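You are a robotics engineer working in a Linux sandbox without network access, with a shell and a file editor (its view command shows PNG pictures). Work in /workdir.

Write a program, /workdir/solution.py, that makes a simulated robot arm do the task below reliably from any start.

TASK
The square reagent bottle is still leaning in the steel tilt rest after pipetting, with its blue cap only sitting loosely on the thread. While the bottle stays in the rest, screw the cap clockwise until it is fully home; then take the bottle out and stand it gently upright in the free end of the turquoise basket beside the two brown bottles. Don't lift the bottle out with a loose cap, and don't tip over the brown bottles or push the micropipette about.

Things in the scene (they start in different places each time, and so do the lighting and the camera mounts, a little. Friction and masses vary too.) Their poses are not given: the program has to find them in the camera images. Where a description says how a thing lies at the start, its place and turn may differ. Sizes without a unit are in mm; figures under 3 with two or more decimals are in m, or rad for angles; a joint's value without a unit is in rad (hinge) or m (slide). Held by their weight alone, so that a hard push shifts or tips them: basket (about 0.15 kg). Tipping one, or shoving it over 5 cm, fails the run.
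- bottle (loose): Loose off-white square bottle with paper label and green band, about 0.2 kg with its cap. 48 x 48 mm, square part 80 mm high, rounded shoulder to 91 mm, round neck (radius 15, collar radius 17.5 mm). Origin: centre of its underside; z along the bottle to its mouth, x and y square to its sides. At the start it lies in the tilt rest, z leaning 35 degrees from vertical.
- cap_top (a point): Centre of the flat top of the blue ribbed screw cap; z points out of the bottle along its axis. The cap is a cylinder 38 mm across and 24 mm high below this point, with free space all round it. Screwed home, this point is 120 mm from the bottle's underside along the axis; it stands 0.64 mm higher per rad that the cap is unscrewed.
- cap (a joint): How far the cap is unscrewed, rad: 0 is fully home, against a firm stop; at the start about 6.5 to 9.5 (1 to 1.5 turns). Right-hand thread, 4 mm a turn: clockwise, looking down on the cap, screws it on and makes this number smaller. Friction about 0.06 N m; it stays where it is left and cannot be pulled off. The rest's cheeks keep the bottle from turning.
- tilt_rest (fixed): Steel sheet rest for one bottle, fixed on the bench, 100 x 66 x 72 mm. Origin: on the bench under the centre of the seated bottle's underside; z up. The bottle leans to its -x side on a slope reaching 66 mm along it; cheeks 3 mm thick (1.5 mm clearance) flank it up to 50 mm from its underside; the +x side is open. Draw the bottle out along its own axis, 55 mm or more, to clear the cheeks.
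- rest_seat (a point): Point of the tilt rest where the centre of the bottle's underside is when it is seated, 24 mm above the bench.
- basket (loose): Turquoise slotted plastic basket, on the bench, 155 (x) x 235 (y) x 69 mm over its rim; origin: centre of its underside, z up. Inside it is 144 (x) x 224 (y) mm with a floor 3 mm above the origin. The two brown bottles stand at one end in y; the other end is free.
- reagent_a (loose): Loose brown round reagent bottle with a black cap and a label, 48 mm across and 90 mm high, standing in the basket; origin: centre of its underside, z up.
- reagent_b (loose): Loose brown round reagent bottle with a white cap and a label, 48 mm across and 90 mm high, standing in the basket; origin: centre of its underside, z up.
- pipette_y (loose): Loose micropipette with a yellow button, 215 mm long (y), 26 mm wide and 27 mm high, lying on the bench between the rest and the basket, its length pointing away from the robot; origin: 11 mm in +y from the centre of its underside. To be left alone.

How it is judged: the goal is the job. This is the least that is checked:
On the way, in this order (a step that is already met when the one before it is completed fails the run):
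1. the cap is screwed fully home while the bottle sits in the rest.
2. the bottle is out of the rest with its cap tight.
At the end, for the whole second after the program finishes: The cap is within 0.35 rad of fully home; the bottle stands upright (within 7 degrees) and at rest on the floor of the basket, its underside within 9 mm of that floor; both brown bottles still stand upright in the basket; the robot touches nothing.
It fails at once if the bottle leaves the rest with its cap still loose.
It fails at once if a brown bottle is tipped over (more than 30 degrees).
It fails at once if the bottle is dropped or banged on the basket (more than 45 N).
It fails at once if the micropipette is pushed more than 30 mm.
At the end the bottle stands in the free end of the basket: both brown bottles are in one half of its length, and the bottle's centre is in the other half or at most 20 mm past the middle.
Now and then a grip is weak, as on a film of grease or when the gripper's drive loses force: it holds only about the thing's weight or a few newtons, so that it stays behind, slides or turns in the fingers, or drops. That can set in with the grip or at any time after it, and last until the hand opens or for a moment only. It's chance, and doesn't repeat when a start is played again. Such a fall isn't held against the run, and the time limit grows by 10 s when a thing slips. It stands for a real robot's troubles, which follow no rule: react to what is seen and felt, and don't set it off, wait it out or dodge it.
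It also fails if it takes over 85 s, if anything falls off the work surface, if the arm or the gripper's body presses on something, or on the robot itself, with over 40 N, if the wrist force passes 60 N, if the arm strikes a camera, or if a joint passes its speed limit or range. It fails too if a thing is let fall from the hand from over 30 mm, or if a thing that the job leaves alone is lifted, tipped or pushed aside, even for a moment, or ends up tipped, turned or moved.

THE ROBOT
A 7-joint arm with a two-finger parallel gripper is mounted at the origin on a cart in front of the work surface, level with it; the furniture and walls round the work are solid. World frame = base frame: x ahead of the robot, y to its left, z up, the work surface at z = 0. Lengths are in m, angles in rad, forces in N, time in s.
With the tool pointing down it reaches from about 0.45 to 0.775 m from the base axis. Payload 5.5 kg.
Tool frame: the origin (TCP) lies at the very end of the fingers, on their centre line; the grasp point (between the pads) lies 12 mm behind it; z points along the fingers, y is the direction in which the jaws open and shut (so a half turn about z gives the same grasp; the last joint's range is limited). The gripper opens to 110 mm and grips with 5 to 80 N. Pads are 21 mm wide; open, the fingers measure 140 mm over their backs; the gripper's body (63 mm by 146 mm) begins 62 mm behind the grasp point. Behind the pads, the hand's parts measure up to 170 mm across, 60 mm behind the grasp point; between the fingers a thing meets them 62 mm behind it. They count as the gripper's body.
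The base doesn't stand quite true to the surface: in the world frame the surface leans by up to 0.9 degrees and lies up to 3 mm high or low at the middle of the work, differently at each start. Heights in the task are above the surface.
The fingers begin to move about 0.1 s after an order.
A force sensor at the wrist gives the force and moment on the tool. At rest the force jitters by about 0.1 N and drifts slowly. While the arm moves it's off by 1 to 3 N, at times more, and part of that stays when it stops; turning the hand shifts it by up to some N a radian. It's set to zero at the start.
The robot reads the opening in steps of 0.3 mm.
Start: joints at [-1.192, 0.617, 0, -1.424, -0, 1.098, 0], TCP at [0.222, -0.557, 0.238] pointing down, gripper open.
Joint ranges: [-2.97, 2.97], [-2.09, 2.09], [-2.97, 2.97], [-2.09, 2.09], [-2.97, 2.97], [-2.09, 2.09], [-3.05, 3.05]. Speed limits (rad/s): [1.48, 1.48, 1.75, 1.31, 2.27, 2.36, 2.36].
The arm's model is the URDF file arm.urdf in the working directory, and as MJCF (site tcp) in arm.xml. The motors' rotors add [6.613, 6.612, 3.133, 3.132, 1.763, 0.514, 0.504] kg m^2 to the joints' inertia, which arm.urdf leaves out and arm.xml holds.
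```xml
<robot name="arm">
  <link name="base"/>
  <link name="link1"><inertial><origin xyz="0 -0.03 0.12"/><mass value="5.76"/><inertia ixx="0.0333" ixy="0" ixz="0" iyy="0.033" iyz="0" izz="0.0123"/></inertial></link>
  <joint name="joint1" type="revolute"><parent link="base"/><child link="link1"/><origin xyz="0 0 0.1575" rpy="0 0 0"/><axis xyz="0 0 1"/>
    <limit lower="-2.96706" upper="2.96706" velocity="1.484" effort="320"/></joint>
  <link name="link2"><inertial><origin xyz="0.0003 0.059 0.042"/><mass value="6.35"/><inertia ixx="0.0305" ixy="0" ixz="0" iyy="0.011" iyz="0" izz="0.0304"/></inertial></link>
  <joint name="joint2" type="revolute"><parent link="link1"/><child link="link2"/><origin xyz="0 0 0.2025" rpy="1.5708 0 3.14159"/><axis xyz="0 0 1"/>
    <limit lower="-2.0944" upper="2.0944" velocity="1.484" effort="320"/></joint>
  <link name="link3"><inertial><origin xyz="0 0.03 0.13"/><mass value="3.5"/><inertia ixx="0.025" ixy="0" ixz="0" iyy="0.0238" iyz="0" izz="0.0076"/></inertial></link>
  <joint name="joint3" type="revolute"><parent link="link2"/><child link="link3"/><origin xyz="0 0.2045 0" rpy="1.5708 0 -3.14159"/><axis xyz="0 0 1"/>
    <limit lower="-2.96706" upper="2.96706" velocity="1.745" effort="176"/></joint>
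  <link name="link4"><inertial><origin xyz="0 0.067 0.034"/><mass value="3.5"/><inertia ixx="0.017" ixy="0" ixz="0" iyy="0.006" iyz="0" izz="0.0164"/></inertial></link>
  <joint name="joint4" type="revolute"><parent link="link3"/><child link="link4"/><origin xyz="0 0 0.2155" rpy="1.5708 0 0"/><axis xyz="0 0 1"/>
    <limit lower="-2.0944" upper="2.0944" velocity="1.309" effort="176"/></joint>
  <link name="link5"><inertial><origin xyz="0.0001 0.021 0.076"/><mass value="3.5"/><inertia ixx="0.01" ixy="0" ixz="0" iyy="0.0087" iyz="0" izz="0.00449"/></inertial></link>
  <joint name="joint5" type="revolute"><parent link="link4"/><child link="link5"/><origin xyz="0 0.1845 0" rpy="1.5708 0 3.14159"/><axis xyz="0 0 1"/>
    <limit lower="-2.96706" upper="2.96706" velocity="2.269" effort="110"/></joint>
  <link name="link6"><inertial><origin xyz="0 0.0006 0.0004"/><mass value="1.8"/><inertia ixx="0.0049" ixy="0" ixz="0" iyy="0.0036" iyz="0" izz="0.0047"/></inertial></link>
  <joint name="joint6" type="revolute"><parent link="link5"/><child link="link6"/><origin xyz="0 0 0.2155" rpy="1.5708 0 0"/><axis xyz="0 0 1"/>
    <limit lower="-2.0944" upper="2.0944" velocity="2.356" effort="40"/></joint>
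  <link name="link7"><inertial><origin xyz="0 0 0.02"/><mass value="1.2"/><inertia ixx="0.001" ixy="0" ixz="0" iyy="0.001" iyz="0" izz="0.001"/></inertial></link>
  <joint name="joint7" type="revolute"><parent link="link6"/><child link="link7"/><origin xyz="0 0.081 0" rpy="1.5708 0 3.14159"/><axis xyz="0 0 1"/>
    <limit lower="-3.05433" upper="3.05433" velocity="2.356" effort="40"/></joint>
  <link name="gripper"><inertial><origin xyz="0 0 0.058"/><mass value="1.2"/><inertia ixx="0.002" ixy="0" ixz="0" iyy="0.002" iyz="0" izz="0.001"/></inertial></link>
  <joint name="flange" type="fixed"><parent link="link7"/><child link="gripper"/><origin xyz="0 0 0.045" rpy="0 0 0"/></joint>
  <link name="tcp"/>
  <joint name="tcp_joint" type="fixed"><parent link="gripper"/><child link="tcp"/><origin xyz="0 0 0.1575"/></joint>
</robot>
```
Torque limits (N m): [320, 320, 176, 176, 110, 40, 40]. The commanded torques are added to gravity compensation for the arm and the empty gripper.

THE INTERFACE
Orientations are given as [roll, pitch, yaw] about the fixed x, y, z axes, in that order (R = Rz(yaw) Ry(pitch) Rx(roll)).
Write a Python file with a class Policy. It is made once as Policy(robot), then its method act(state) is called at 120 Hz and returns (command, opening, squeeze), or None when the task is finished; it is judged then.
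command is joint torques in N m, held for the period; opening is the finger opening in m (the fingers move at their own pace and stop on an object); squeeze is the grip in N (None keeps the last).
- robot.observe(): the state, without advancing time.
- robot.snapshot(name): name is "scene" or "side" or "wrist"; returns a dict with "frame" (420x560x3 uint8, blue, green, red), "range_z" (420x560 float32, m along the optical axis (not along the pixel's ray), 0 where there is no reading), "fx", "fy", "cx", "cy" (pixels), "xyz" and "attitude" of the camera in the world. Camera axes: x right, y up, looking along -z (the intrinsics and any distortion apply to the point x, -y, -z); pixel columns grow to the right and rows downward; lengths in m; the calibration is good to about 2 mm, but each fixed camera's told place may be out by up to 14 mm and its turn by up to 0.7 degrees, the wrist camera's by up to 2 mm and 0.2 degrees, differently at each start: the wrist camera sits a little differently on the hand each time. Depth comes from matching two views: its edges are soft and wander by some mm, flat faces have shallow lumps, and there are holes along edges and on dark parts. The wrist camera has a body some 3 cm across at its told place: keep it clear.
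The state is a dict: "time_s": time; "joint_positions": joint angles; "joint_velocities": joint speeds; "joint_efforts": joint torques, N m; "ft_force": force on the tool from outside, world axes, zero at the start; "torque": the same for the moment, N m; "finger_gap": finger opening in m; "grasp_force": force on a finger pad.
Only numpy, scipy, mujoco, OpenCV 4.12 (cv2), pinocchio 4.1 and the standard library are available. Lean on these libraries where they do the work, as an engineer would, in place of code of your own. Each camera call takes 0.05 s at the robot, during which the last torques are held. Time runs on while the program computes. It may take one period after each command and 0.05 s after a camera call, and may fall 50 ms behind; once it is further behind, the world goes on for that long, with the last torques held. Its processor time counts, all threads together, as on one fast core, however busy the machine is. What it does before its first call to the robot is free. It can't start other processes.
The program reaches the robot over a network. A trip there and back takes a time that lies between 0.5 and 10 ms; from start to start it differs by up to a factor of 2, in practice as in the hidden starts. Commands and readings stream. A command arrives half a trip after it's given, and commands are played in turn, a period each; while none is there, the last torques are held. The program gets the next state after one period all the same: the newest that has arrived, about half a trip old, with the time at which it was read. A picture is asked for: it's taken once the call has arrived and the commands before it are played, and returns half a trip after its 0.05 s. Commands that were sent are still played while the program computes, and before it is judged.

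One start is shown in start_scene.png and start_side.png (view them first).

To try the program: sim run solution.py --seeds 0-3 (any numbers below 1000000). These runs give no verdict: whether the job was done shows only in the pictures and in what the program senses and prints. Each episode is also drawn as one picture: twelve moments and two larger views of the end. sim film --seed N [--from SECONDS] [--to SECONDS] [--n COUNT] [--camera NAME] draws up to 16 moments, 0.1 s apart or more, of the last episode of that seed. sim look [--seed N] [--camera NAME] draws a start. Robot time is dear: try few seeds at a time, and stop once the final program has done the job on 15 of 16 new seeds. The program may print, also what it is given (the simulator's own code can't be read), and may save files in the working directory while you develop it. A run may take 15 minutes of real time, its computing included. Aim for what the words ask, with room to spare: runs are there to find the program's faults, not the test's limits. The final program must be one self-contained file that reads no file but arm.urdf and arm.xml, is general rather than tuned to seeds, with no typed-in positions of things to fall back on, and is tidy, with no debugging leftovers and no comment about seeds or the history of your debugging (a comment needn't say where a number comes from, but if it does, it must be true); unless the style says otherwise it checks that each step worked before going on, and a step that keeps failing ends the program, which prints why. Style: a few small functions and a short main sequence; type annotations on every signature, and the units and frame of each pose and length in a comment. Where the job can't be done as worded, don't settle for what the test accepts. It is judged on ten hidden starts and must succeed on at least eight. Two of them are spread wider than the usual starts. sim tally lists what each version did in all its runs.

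View /workdir/start_scene.png

View /workdir/start_side.png

```bash
cd /workdir; ls -la; cat arm.xml; sim --help; nproc; python -V
```

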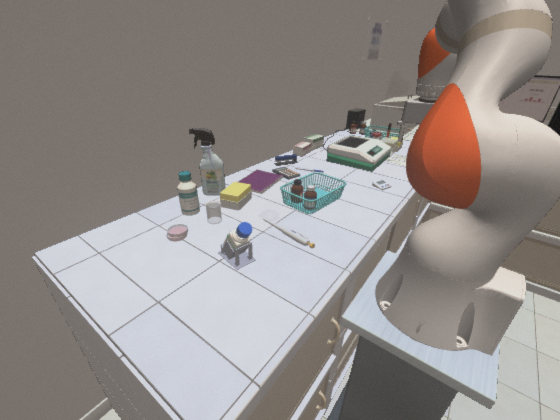

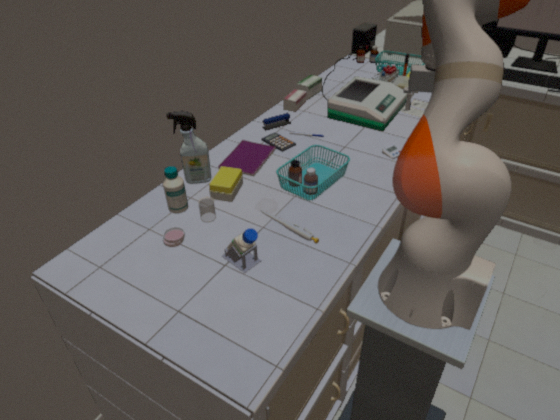

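```text
total 720
drwxr-xr-x  3 agent agent   4096 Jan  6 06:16 .
drwxr-xr-x 23 root  root    4096 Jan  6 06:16 ..
-rw-r--r--  1 agent agent   3287 Jan  1  1970 arm.urdf
-rw-r--r--  1 agent agent   2241 Jan  1  1970 arm.xml
drwxr-xr-x  2 agent agent   4096 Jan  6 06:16 pics
-rw-r--r--  1 agent agent 345617 Jan  1  1970 start_scene.png
-rw-r--r--  1 agent agent 366136 Jan  1  1970 start_side.png
<mujoco model="arm">
  <compiler angle="radian" eulerseq="XYZ"/>
  <worldbody>
    <body name="link1" pos="0 0 0.1575" euler="0 0 0">
      <joint name="joint1" axis="0 0 1" range="-2.96706 2.96706" armature="6.61"/>
      <inertial pos="0 -0.03 0.12" mass="5.76" fullinertia="0.0333 0.033 0.0123 0 0 0"/>
      <body name="link2" pos="0 0 0.2025" euler="1.5708 0 3.14159">
        <joint name="joint2" axis="0 0 1" range="-2.0944 2.0944" armature="6.61"/>
        <inertial pos="0.0003 0.059 0.042" mass="6.35" fullinertia="0.0305 0.011 0.0304 0 0 0"/>
        <body name="link3" pos="0 0.2045 0" euler="1.5708 0 -3.14159">
          <joint name="joint3" axis="0 0 1" range="-2.96706 2.96706" armature="3.13"/>
          <inertial pos="0 0.03 0.13" mass="3.5" fullinertia="0.025 0.0238 0.0076 0 0 0"/>
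          <body name="link4" pos="0 0 0.2155" euler="1.5708 0 0">
            <joint name="joint4" axis="0 0 1" range="-2.0944 2.0944" armature="3.13"/>
            <inertial pos="0 0.067 0.034" mass="3.5" fullinertia="0.017 0.006 0.0164 0 0 0"/>
            <body name="link5" pos="0 0.1845 0" euler="1.5708 0 3.14159">
              <joint name="joint5" axis="0 0 1" range="-2.96706 2.96706" armature="1.76"/>
              <inertial pos="0.0001 0.021 0.076" mass="3.5" fullinertia="0.01 0.0087 0.00449 0 0 0"/>
              <body name="link6" pos="0 0 0.2155" euler="1.5708 0 0">
                <joint name="joint6" axis="0 0 1" range="-2.0944 2.0944" armature="0.514"/>
                <inertial pos="0 0.0006 0.0004" mass="1.8" fullinertia="0.0049 0.0036 0.0047 0 0 0"/>
                <body name="link7" pos="0 0.081 0" euler="1.5708 0 3.14159">
                  <joint name="joint7" axis="0 0 1" range="-3.05433 3.05433" armature="0.504"/>
                  <inertial pos="0 0 0.02" mass="1.2" fullinertia="0.001 0.001 0.001 0 0 0"/>
                  <body name="gripper" pos="0 0 0.045" euler="0 0 0">
                    <inertial pos="0 0 0.058" mass="1.2" diaginertia="0.002 0.002 0.001"/>
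                    <site name="tcp" pos="0 0 0.1575"/>
                  </body>
                </body>
              </body>
            </body>
          </body>
        </body>
      </body>
    </body>
  </worldbody>
</mujoco>usage: sim [-h] {run,look,film,tally} ...

positional arguments:
  {run,look,film,tally}

options:
  -h, --help            show this help message and exit
4
Python 3.13.15
```

```bash
cd /workdir; for c in run look film tally; do sim $c --help; done; ls pics; sim look --seed 1; sim look --seed 2 --camera side; sim look --seed 3 --camera wrist; ls pics
```

```text
usage: sim run [-h] [--seeds SEEDS] [--film] program

positional arguments:
  program

options:
  -h, --help     show this help message and exit
  --seeds SEEDS
  --film
usage: sim look [-h] [--seed SEED] [--camera CAMERA]

options:
  -h, --help       show this help message and exit
  --seed SEED
  --camera CAMERA
usage: sim film [-h] [--seed SEED] [--from START] [--to STOP] [--n N]
                [--camera CAMERA]

options:
  -h, --help       show this help message and exit
  --seed SEED
  --from START
  --to STOP
  --n N
  --camera CAMERA
usage: sim tally [-h] [program]

positional arguments:
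  program

options:
  -h, --help  show this help message and exit
picture: /workdir/pics/look_1.png
picture: /workdir/pics/look_2.png
picture: /workdir/pics/look_3.png
look_1.png
look_2.png
look_3.png
```

View /workdir/pics/look_1.png

View /workdir/pics/look_2.png

View /workdir/pics/look_3.png

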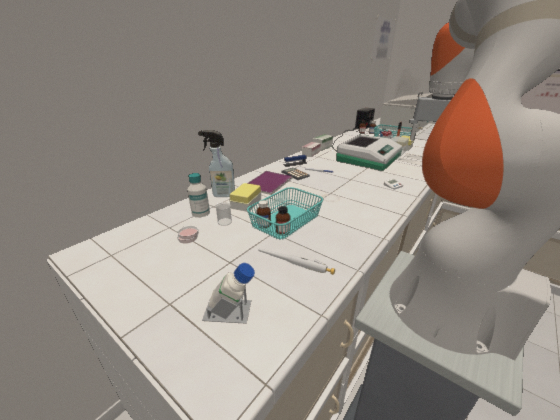

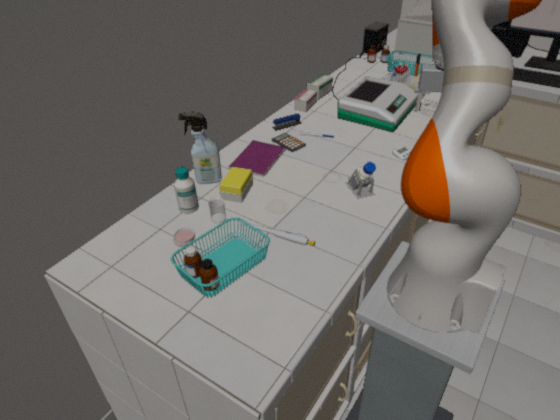

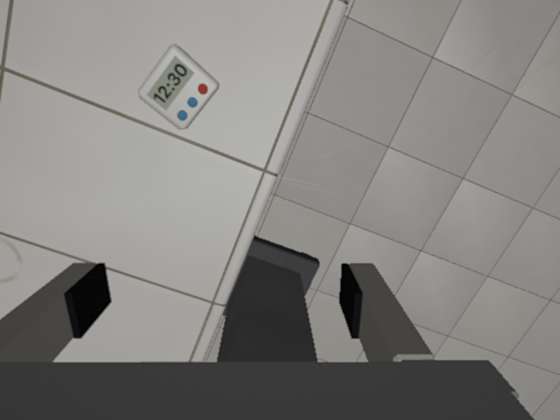

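```bash
cd /workdir; mkdir -p dev; cat > dev/probe0.py <<'E'
import numpy as np, pickle, time
class Policy:
    def __init__(s, robot):
        s.r=robot
        d={n:robot.snapshot(n) for n in ("scene","side","wrist")}
        d['state']=robot.observe()
        for n in ("scene","side","wrist"):
            print(n,{k:v for k,v in d[n].items() if k not in('frame','range_z')})
        print(d['state'])
        pickle.dump(d,open('dev/p0_%d.pkl'%(time.time()*1000),'wb'))
    def act(s,st): return None
E
sim run dev/probe0.py --seeds 0-2; ls dev
for s in 4 5 6 7 8 9 10 11 12 13 14 15; do sim look --seed $s --camera side >/dev/null; done
python -c "
import cv2,numpy as np
im=[cv2.imread(f'pics/look_{s}.png')[60:380,40:460] for s in range(4,16)]
cv2.imwrite('pics/m.png',np.vstack([np.hstack(im[i:i+4]) for i in (0,4,8)]))"
```

View /workdir/pics/m.png

```text
seed 0: ran (1.45 s)
  peaks (forces smoothed over 0.04 s; joint_speed as a share of its limit): {'wrist_N': 0.45, 'joint_speed': 0.01}
  printed:
    scene {'fx': 278.6794125402861, 'fy': 278.6794125402861, 'cx': 279.4772534806455, 'cy': 213.5163135040098, 'xyz': array([0.00391606, 0.56996669, 0.51884062]), 'attitude': array([ 1.04326955,  0.02727245, -2.52837977])}
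    side {'fx': 448.5135087799945, 'fy': 448.5135087799945, 'cx': 283.7871932673202, 'cy': 206.88580710681532, 'xyz': array([-0.13434498,  0.86319283,  0.91722509]), 'attitude': array([ 0.89976321,  0.01332956, -2.56544979])}
    wrist {'fx': 324.27373720915887, 'fy': 324.27373720915887, 'cx': 272.34094577559887, 'cy': 212.458319188729, 'xyz': array([ 0.2283854 , -0.63774776,  0.37434412]), 'attitude': array([-3.10269269e-01, -1.55047781e-04, -2.76336090e+00])}
    {'time_s': 0.15, 'joint_positions': array([-1.19199739e+00,  6.17862792e-01,  1.06098811e-05, -1.42481536e+00,
            1.97866382e-05,  1.09828933e+00, -9.76203194e-07]), 'joint_velocities': array([-0.00105389, -0.00060183, -0.00148036, -0.00061309,  0.00022432,
           -0.00011114, -0.00085257]), 'joint_efforts': array([-1.35430149e-01, -5.99538544e+01, -5.60313175e-01,  2.48482959e+01,
           -6.53399792e-01, -2.68662181e-02, -2.87167608e-03]), 'ft_force': array([ 0.01317607,  0.06061737, -0.01958336]), 'torque': array([-0.00958323, -0.00489275,  0.00365426]), 'grasp_force': 0.0, 'finger_gap': 0.11056500000000001}
seed 1: ran (1.45 s)
  peaks (forces smoothed over 0.04 s; joint_speed as a share of its limit): {'wrist_N': 0.46, 'joint_speed': 0.01}
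  printed:
    scene {'fx': 278.6794125402861, 'fy': 278.6794125402861, 'cx': 279.4772534806455, 'cy': 213.5163135040098, 'xyz': array([0.02972911, 0.59541703, 0.51102757]), 'attitude': array([ 1.04193163, -0.00284812, -2.47366751])}
    side {'fx': 448.5135087799945, 'fy': 448.5135087799945, 'cx': 283.7871932673202, 'cy': 206.88580710681532, 'xyz': array([-0.10516364,  0.87574836,  0.93755028]), 'attitude': array([ 0.88743956, -0.00852407, -2.58668605])}
    wrist {'fx': 324.27373720915887, 'fy': 324.27373720915887, 'cx': 272.34094577559887, 'cy': 212.458319188729, 'xyz': array([ 0.22837708, -0.63775125,  0.37434249]), 'attitude': array([-3.10269095e-01, -1.60493937e-04, -2.76337444e+00])}
    {'time_s': 0.15, 'joint_positions': array([-1.19200623e+00,  6.17867717e-01,  2.90820120e-06, -1.42481405e+00,
            1.64539711e-05,  1.09828966e+00, -1.43235811e-06]), 'joint_velocities': array([-5.85337875e-05, -1.35413848e-03,  3.20713116e-04, -3.91033278e-04,
           -1.24550428e-04,  8.47950777e-04, -7.47495952e-05]), 'joint_efforts': array([ 7.26110886e-01, -6.00709921e+01, -1.29563753e-01,  2.47749971e+01,
           -6.17499835e-01, -8.78666315e-03,  8.02488729e-03]), 'ft_force': array([ 0.00899237,  0.04058125, -0.03167888]), 'torque': array([-0.01158889,  0.00814266, -0.00727104]), 'grasp_force': 0.0, 'finger_gap': 0.11056500000000001}
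seed 2: ran (1.45 s)
  peaks (forces smoothed over 0.04 s; joint_speed as a share of its limit): {'wrist_N': 0.46, 'joint_speed': 0.01}
  printed:
    scene {'fx': 278.6794125402861, 'fy': 278.6794125402861, 'cx': 279.4772534806455, 'cy': 213.5163135040098, 'xyz': array([-0.00480588,  0.57507577,  0.51612453]), 'attitude': array([ 1.03430532,  0.01004985, -2.49016376])}
    side {'fx': 448.5135087799945, 'fy': 448.5135087799945, 'cx': 283.7871932673202, 'cy': 206.88580710681532, 'xyz': array([-0.11194094,  0.86516453,  0.93476741]), 'attitude': array([ 0.89048539,  0.03464537, -2.55650055])}
    wrist {'fx': 324.27373720915887, 'fy': 324.27373720915887, 'cx': 272.34094577559887, 'cy': 212.458319188729, 'xyz': array([ 0.228386  , -0.63774842,  0.37434316]), 'attitude': array([-3.10269836e-01, -1.53813505e-04, -2.76335709e+00])}
    {'time_s': 0.15, 'joint_positions': array([-1.19199597e+00,  6.17863708e-01,  1.25428040e-05, -1.42481660e+00,
            1.69233127e-05,  1.09829320e+00, -2.70188563e-07]), 'joint_velocities': array([-3.03941088e-04,  3.19225474e-05, -1.16364370e-03,  4.00973086e-04,
            1.85235453e-04, -1.91800391e-04,  1.04957800e-03]), 'joint_efforts': array([-3.54811133e-01, -5.99267349e+01, -6.48462335e-01,  2.48418167e+01,
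           -6.58152722e-01, -2.44685365e-02, -4.00832391e-03]), 'ft_force': array([-0.03986491,  0.00136006, -0.02616341]), 'torque': array([ 0.00127812,  0.00141934, -0.00324136]), 'grasp_force': 0.0, 'finger_gap': 0.11056500000000001}
3 run
p0_1799216247304.pkl
p0_1799216247941.pkl
p0_1799216248029.pkl
probe0.py
```

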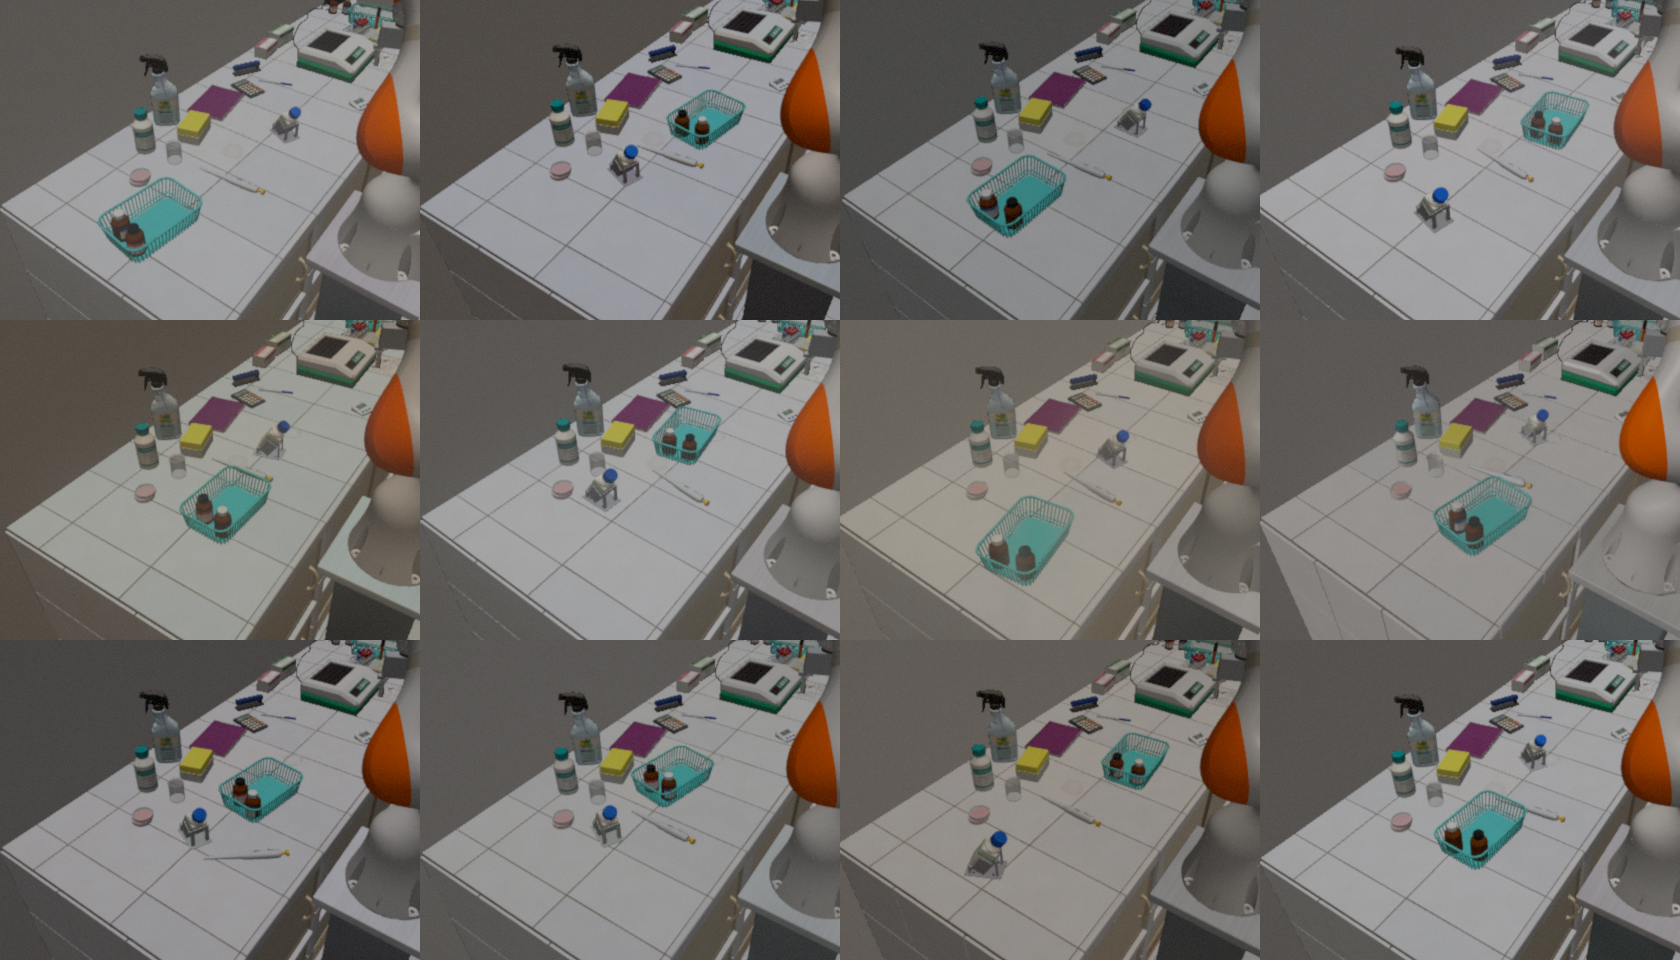

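```bash
cd /workdir; cat > dev/u.py <<'E'
import numpy as np, cv2, pickle, glob
from scipy.spatial.transform import Rotation as Rot
def cloud(s):
    z=s['range_z'];v,u=np.indices(z.shape)
    p=np.stack([(u-s['cx'])/s['fx']*z,-(v-s['cy'])/s['fy']*z,-z],-1)
    return p@Rot.from_euler('xyz',s['attitude']).as_matrix().T+s['xyz']
def hm(s,lo=-.02,hi=.14):
    P=cloud(s);h=cv2.applyColorMap(np.uint8(np.clip((P[...,2]-lo)/(hi-lo),0,1)*255),cv2.COLORMAP_TURBO);h[s['range_z']==0]=0;return h
E
cat > dev/a.py <<'E'
from u import *
import pinocchio as pin
rows=[]
for f in sorted(glob.glob('p0_*')):
    d=pickle.load(open(f,'rb'))
    rows.append(np.hstack([d['side']['frame'],hm(d['side']),hm(d['scene'])]))
    for n in('scene','side'):
        s=d[n];P=cloud(s);hsv=cv2.cvtColor(s['frame'],cv2.COLOR_BGR2HSV)
        for nm,m in(('blue',cv2.inRange(hsv,(100,140,50),(125,255,255))),('teal',cv2.inRange(hsv,(78,90,40),(98,255,255)))):
            k,l,st,_=cv2.connectedComponentsWithStats(m)
            for i in range(1,k):
                mm=(l==i)&(s['range_z']>0)
                if mm.sum()>15: print(n,nm,st[i,4],mm.sum(),np.median(P[mm],0).round(3),np.median(hsv[mm],0))
cv2.imwrite('../pics/m.png',np.vstack(rows))
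m=pin.buildModelFromUrdf('../arm.urdf');da=m.createData();pin.framesForwardKinematics(m,da,d['state']['joint_positions']);T=da.oMf[m.getFrameId('tcp')]
print(T);w=d['wrist'];print(T.rotation.T@(w['xyz']-T.translation),T.rotation.T@Rot.from_euler('xyz',w['attitude']).as_matrix())
E
cd dev; python a.py
```

View /workdir/pics/m.png

```text
scene blue 257 255 [0.353 0.303 0.119] [109. 169. 133.]
scene teal 92 86 [0.81  0.077 0.131] [ 87. 125.  89.]
scene teal 425 274 [ 0.47  -0.127  0.002] [ 85.  97. 159.]
scene teal 228 196 [0.526 0.021 0.003] [ 85.  96. 145.]
side blue 75 75 [ 0.834 -0.585  0.029] [111. 168.  59.]
side blue 184 166 [0.349 0.294 0.12 ] [107.  219.5 118. ]
side teal 84 42 [ 0.71  -1.416  0.016] [ 85. 119.  98.]
side teal 42 18 [ 0.598 -1.412  0.019] [ 85. 121. 114.]
side teal 123 95 [0.806 0.07  0.133] [ 87. 215.  80.]
side teal 1240 1049 [ 0.509 -0.1    0.008] [ 86. 132. 124.]
side teal 34 34 [0.791 0.086 0.066] [ 84. 104.  71.]
scene teal 37 34 [0.796 0.066 0.154] [ 89.  108.  135.5]
scene teal 1283 1237 [0.436 0.264 0.009] [ 88.  93. 189.]
scene teal 184 177 [0.431 0.387 0.013] [ 88.  91. 187.]
scene teal 18 18 [0.364 0.326 0.023] [ 88.   92.  182.5]
scene teal 18 16 [0.361 0.337 0.023] [ 88.  92. 183.]
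scene teal 18 17 [0.363 0.348 0.022] [ 88.  91. 184.]
side blue 89 89 [ 0.835 -0.571  0.008] [111. 168.  61.]
side blue 97 96 [ 0.476 -0.162  0.103] [108.  224.5 118. ]
side teal 86 42 [ 0.722 -1.395  0.01 ] [ 88. 117.  91.]
side teal 40 26 [ 0.588 -1.396  0.   ] [ 88. 129. 111.]
side teal 174 173 [ 0.564 -0.735  0.01 ] [ 78. 229.  73.]
side teal 22 22 [ 0.443 -0.739  0.008] [ 78. 230.  81.]
side teal 133 106 [0.799 0.084 0.126] [ 89.  212.   76.5]
side teal 57 57 [0.788 0.097 0.058] [ 88. 104.  70.]
side teal 2736 2474 [ 0.418  0.298 -0.002] [ 88. 139. 135.]
scene blue 83 78 [ 0.329 -0.287  0.1  ] [111. 173. 164.]
scene teal 97 92 [0.798 0.083 0.134] [ 89. 126. 110.]
scene teal 1830 1623 [0.499 0.218 0.001] [ 88.  99. 177.]
side blue 94 92 [ 0.854 -0.558  0.027] [111. 171.  69.]
side blue 94 75 [ 0.354 -0.281  0.106] [109. 220. 137.]
side teal 110 89 [ 0.731 -1.372  0.013] [ 88. 123. 105.]
side teal 323 323 [ 0.568 -0.727  0.02 ] [ 79. 225.  98.]
side teal 133 124 [0.818 0.091 0.145] [ 89. 211.  92.]
side teal 51 51 [0.8   0.107 0.079] [ 88. 101.  89.]
side teal 2162 1814 [0.54  0.213 0.011] [ 88. 139. 142.]
  R =
   -0.369808     0.929108  0.000250581
    0.929108     0.369808 -0.000563794
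-0.000616492  2.43209e-05           -1
  p =  0.221806 -0.557242  0.237022

[-0.07731724 -0.02365538 -0.1372744 ] [[ 5.67120893e-04 -9.52062634e-01 -3.05902630e-01]
 [-9.99999823e-01 -5.94533437e-04 -3.55578322e-06]
 [-1.78484014e-04  3.05902578e-01 -9.52062803e-01]]
```

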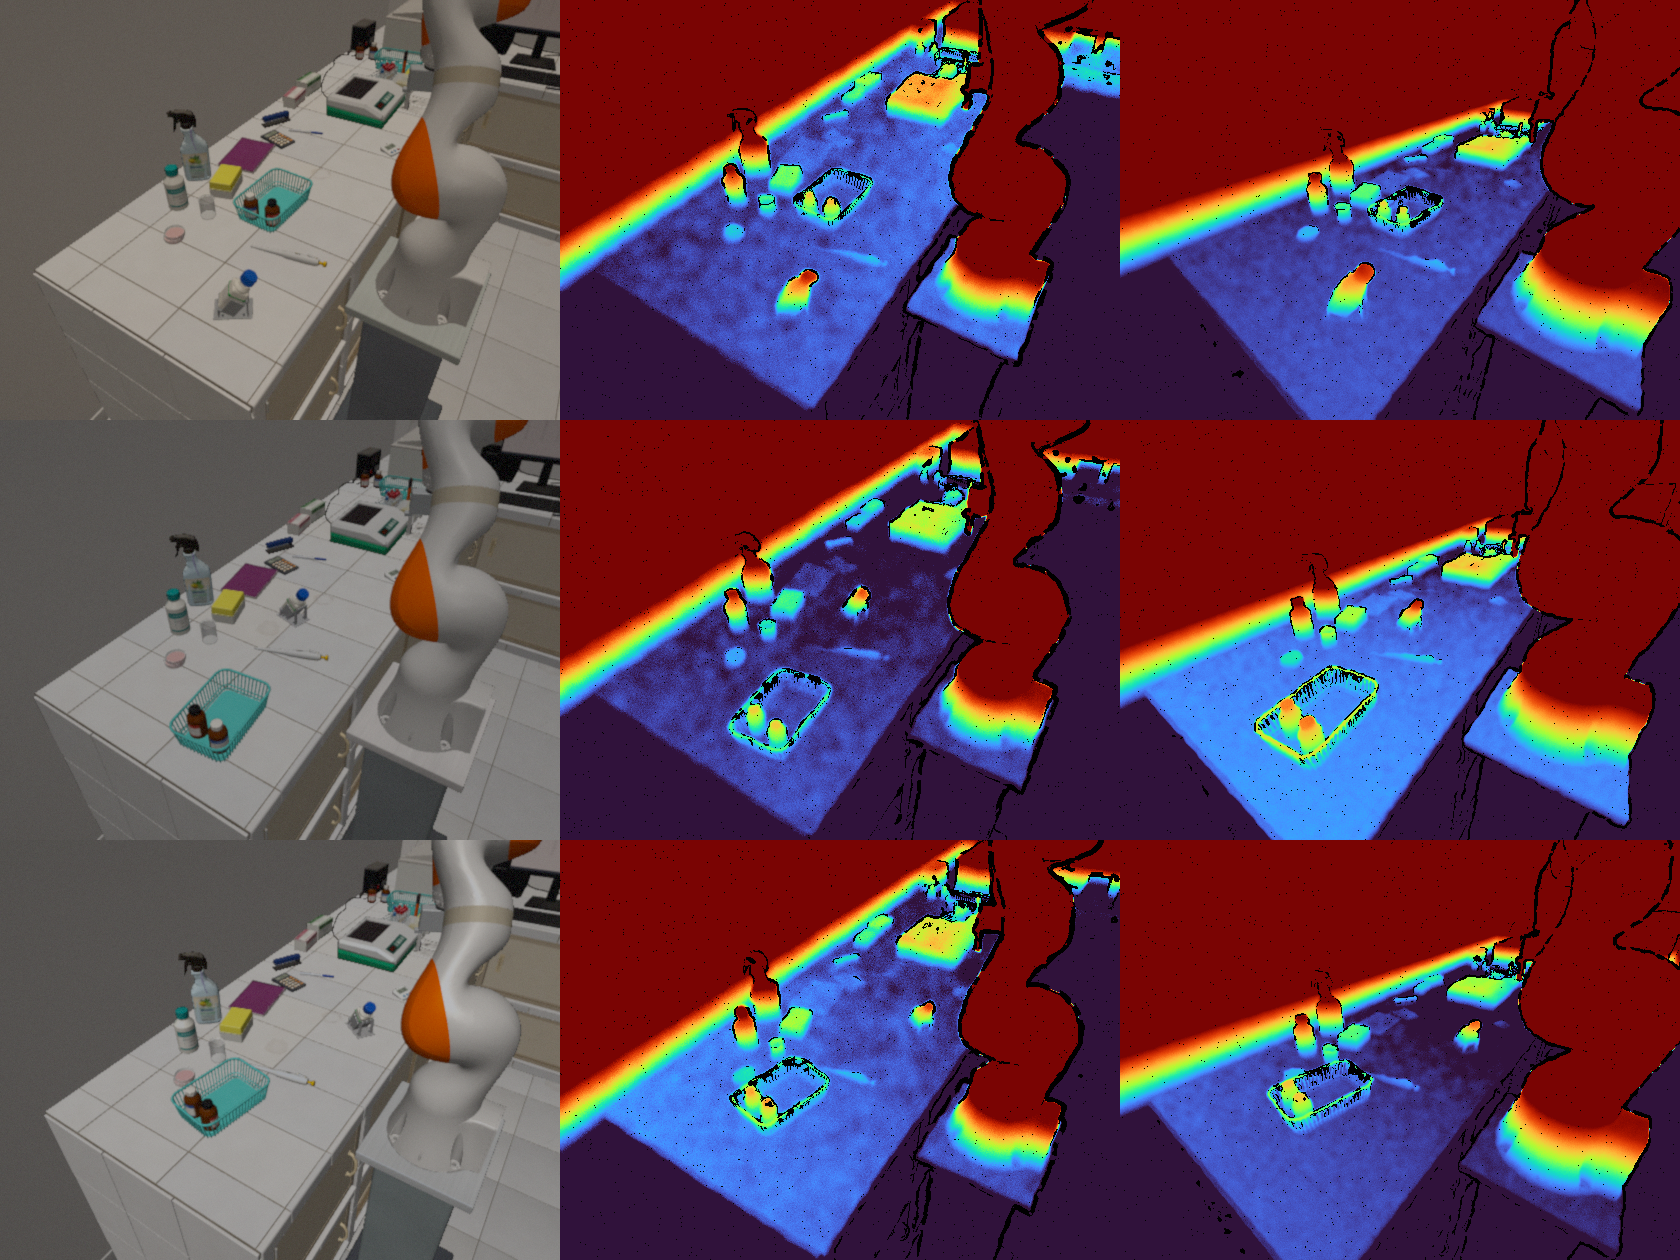

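```bash
cd /workdir; cat > dev/k.py <<'E'
import numpy as np, pinocchio as pin
from scipy.spatial.transform import Rotation as Rot
M=pin.buildModelFromUrdf('/workdir/arm.urdf');D=M.createData();F=M.getFrameId('tcp')
def fk(q):
    pin.framesForwardKinematics(M,D,q);return D.oMf[F].homogeneous.copy()
def ik(T):
    w=T[:3,3]-.2835*T[:3,2]-[0,0,.36];d=np.linalg.norm(w)
    c=(d*d-.42**2-.4**2)/(2*.42*.4)
    if abs(c)>1: return np.full(7,np.nan)
    e=np.arccos(c);q1=np.arctan2(w[1],w[0]);q2=np.arccos(w[2]/d)-np.arctan2(.4*np.sin(e),.42+.4*np.cos(e))
    a,b,g=(Rot.from_euler('ZY',[q1,q2+e]).inv()*Rot.from_matrix(T[:3,:3])).as_euler('ZYZ')
    return np.array([q1,q2,0,-e,a,b,g])
if __name__=='__main__':
    q=np.array([.3,.7,0,-1.3,.5,1.,-.8]);print(ik(fk(q)))
    lim=M.upperPositionLimit-.06
    for cap in([.33,.22],[.35,.3],[.33,-.28],[.48,-.16],[.42,0.1],[.6,.15],[.6,.35]):
      for yaw in(-.6,0,.6):
        out=[]
        for beta in(0,20,35,45,55,65):
            B=np.eye(4);B[:3,:3]=Rot.from_euler('ZY',[yaw,-.611]).as_matrix();B[:3,3]=[*cap,.115]
            ph=np.radians(np.arange(-150,151,5));ok=[]
            for p in ph:
                G=np.eye(4);G[:3,:3]=Rot.from_euler('ZY',[p,np.pi+np.radians(beta)]).as_matrix();G[:3,3]=.012*G[:3,2]
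                T=B@G;ok.append(np.all(abs(ik(T))<lim) and T[2,2]<-.45)
            ok=np.array(ok);out.append(f"{beta}:"+(f"{np.degrees(ph[ok].min()):.0f}..{np.degrees(ph[ok].max()):.0f}({ok.sum()*5})" if ok.any() else '-'))
        print(cap,yaw,*out)
E
python dev/k.py
```

```text
[ 0.2999975   0.70000091  0.         -1.30000319  0.50000145  0.99999842
 -0.80000136]
[0.33, 0.22] -0.6 0:- 20:40..145(110) 35:15..130(120) 45:5..105(105) 55:0..90(95) 65:-5..75(85)
[0.33, 0.22] 0 0:- 20:- 35:30..85(60) 45:0..105(110) 55:-20..90(115) 65:-35..75(115)
[0.33, 0.22] 0.6 0:- 20:- 35:- 45:-30..30(65) 55:-70..65(140) 65:-75..75(155)
[0.35, 0.3] -0.6 0:-150..150(290) 20:-10..150(165) 35:-10..130(145) 45:-10..105(120) 55:-15..90(110) 65:-20..75(100)
[0.35, 0.3] 0 0:- 20:25..105(85) 35:-15..130(150) 45:-25..105(135) 55:-35..90(130) 65:-50..75(130)
[0.35, 0.3] 0.6 0:- 20:- 35:-35..60(100) 45:-65..90(160) 55:-85..90(180) 65:-75..75(155)
[0.33, -0.28] -0.6 0:- 20:- 35:-25..5(35) 45:-75..50(130) 55:-90..75(170) 65:-75..75(155)
[0.33, -0.28] 0 0:- 20:- 35:-130..0(135) 45:-105..15(125) 55:-90..30(125) 65:-75..40(120)
[0.33, -0.28] 0.6 0:- 20:-150..-10(145) 35:-130..0(135) 45:-105..5(115) 55:-90..5(100) 65:-75..10(90)
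[0.48, -0.16] -0.6 0:- 20:-10..65(80) 35:-55..110(170) 45:-70..105(180) 55:-85..90(180) 65:-75..75(155)
[0.48, -0.16] 0 0:- 20:-75..10(90) 35:-115..50(170) 45:-105..65(175) 55:-90..80(175) 65:-75..75(155)
[0.48, -0.16] 0.6 0:- 20:-150..20(175) 35:-130..30(165) 45:-105..35(145) 55:-90..40(135) 65:-75..50(130)
[0.42, 0.1] -0.6 0:- 20:45..100(60) 35:0..130(135) 45:-10..105(120) 55:-20..90(115) 65:-30..75(110)
[0.42, 0.1] 0 0:- 20:- 35:0..50(55) 45:-35..90(130) 55:-60..90(155) 65:-75..75(155)
[0.42, 0.1] 0.6 0:- 20:- 35:-75..0(80) 45:-105..30(140) 55:-90..50(145) 65:-75..65(145)
[0.6, 0.15] -0.6 0:-150..150(290) 20:-150..150(300) 35:-80..130(215) 45:-80..105(190) 55:-80..90(175) 65:-75..40(120)
[0.6, 0.15] 0 0:-150..150(290) 20:-110..150(265) 35:-110..130(245) 45:-105..105(215) 55:-90..90(185) 65:-75..75(155)
[0.6, 0.15] 0.6 0:-150..150(285) 20:-150..105(260) 35:-130..105(240) 45:-105..105(215) 55:-90..90(185) 65:-75..75(155)
[0.6, 0.35] -0.6 0:-150..150(285) 20:-150..150(295) 35:-130..130(265) 45:-105..45(140) 55:-85..25(115) 65:-75..15(95)
[0.6, 0.35] 0 0:-150..150(290) 20:-150..150(285) 35:-115..130(250) 45:-105..105(215) 55:-90..90(185) 65:-75..0(80)
[0.6, 0.35] 0.6 0:-150..150(285) 20:-150..150(305) 35:-130..130(265) 45:-105..105(215) 55:-90..90(185) 65:-75..75(105)
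```

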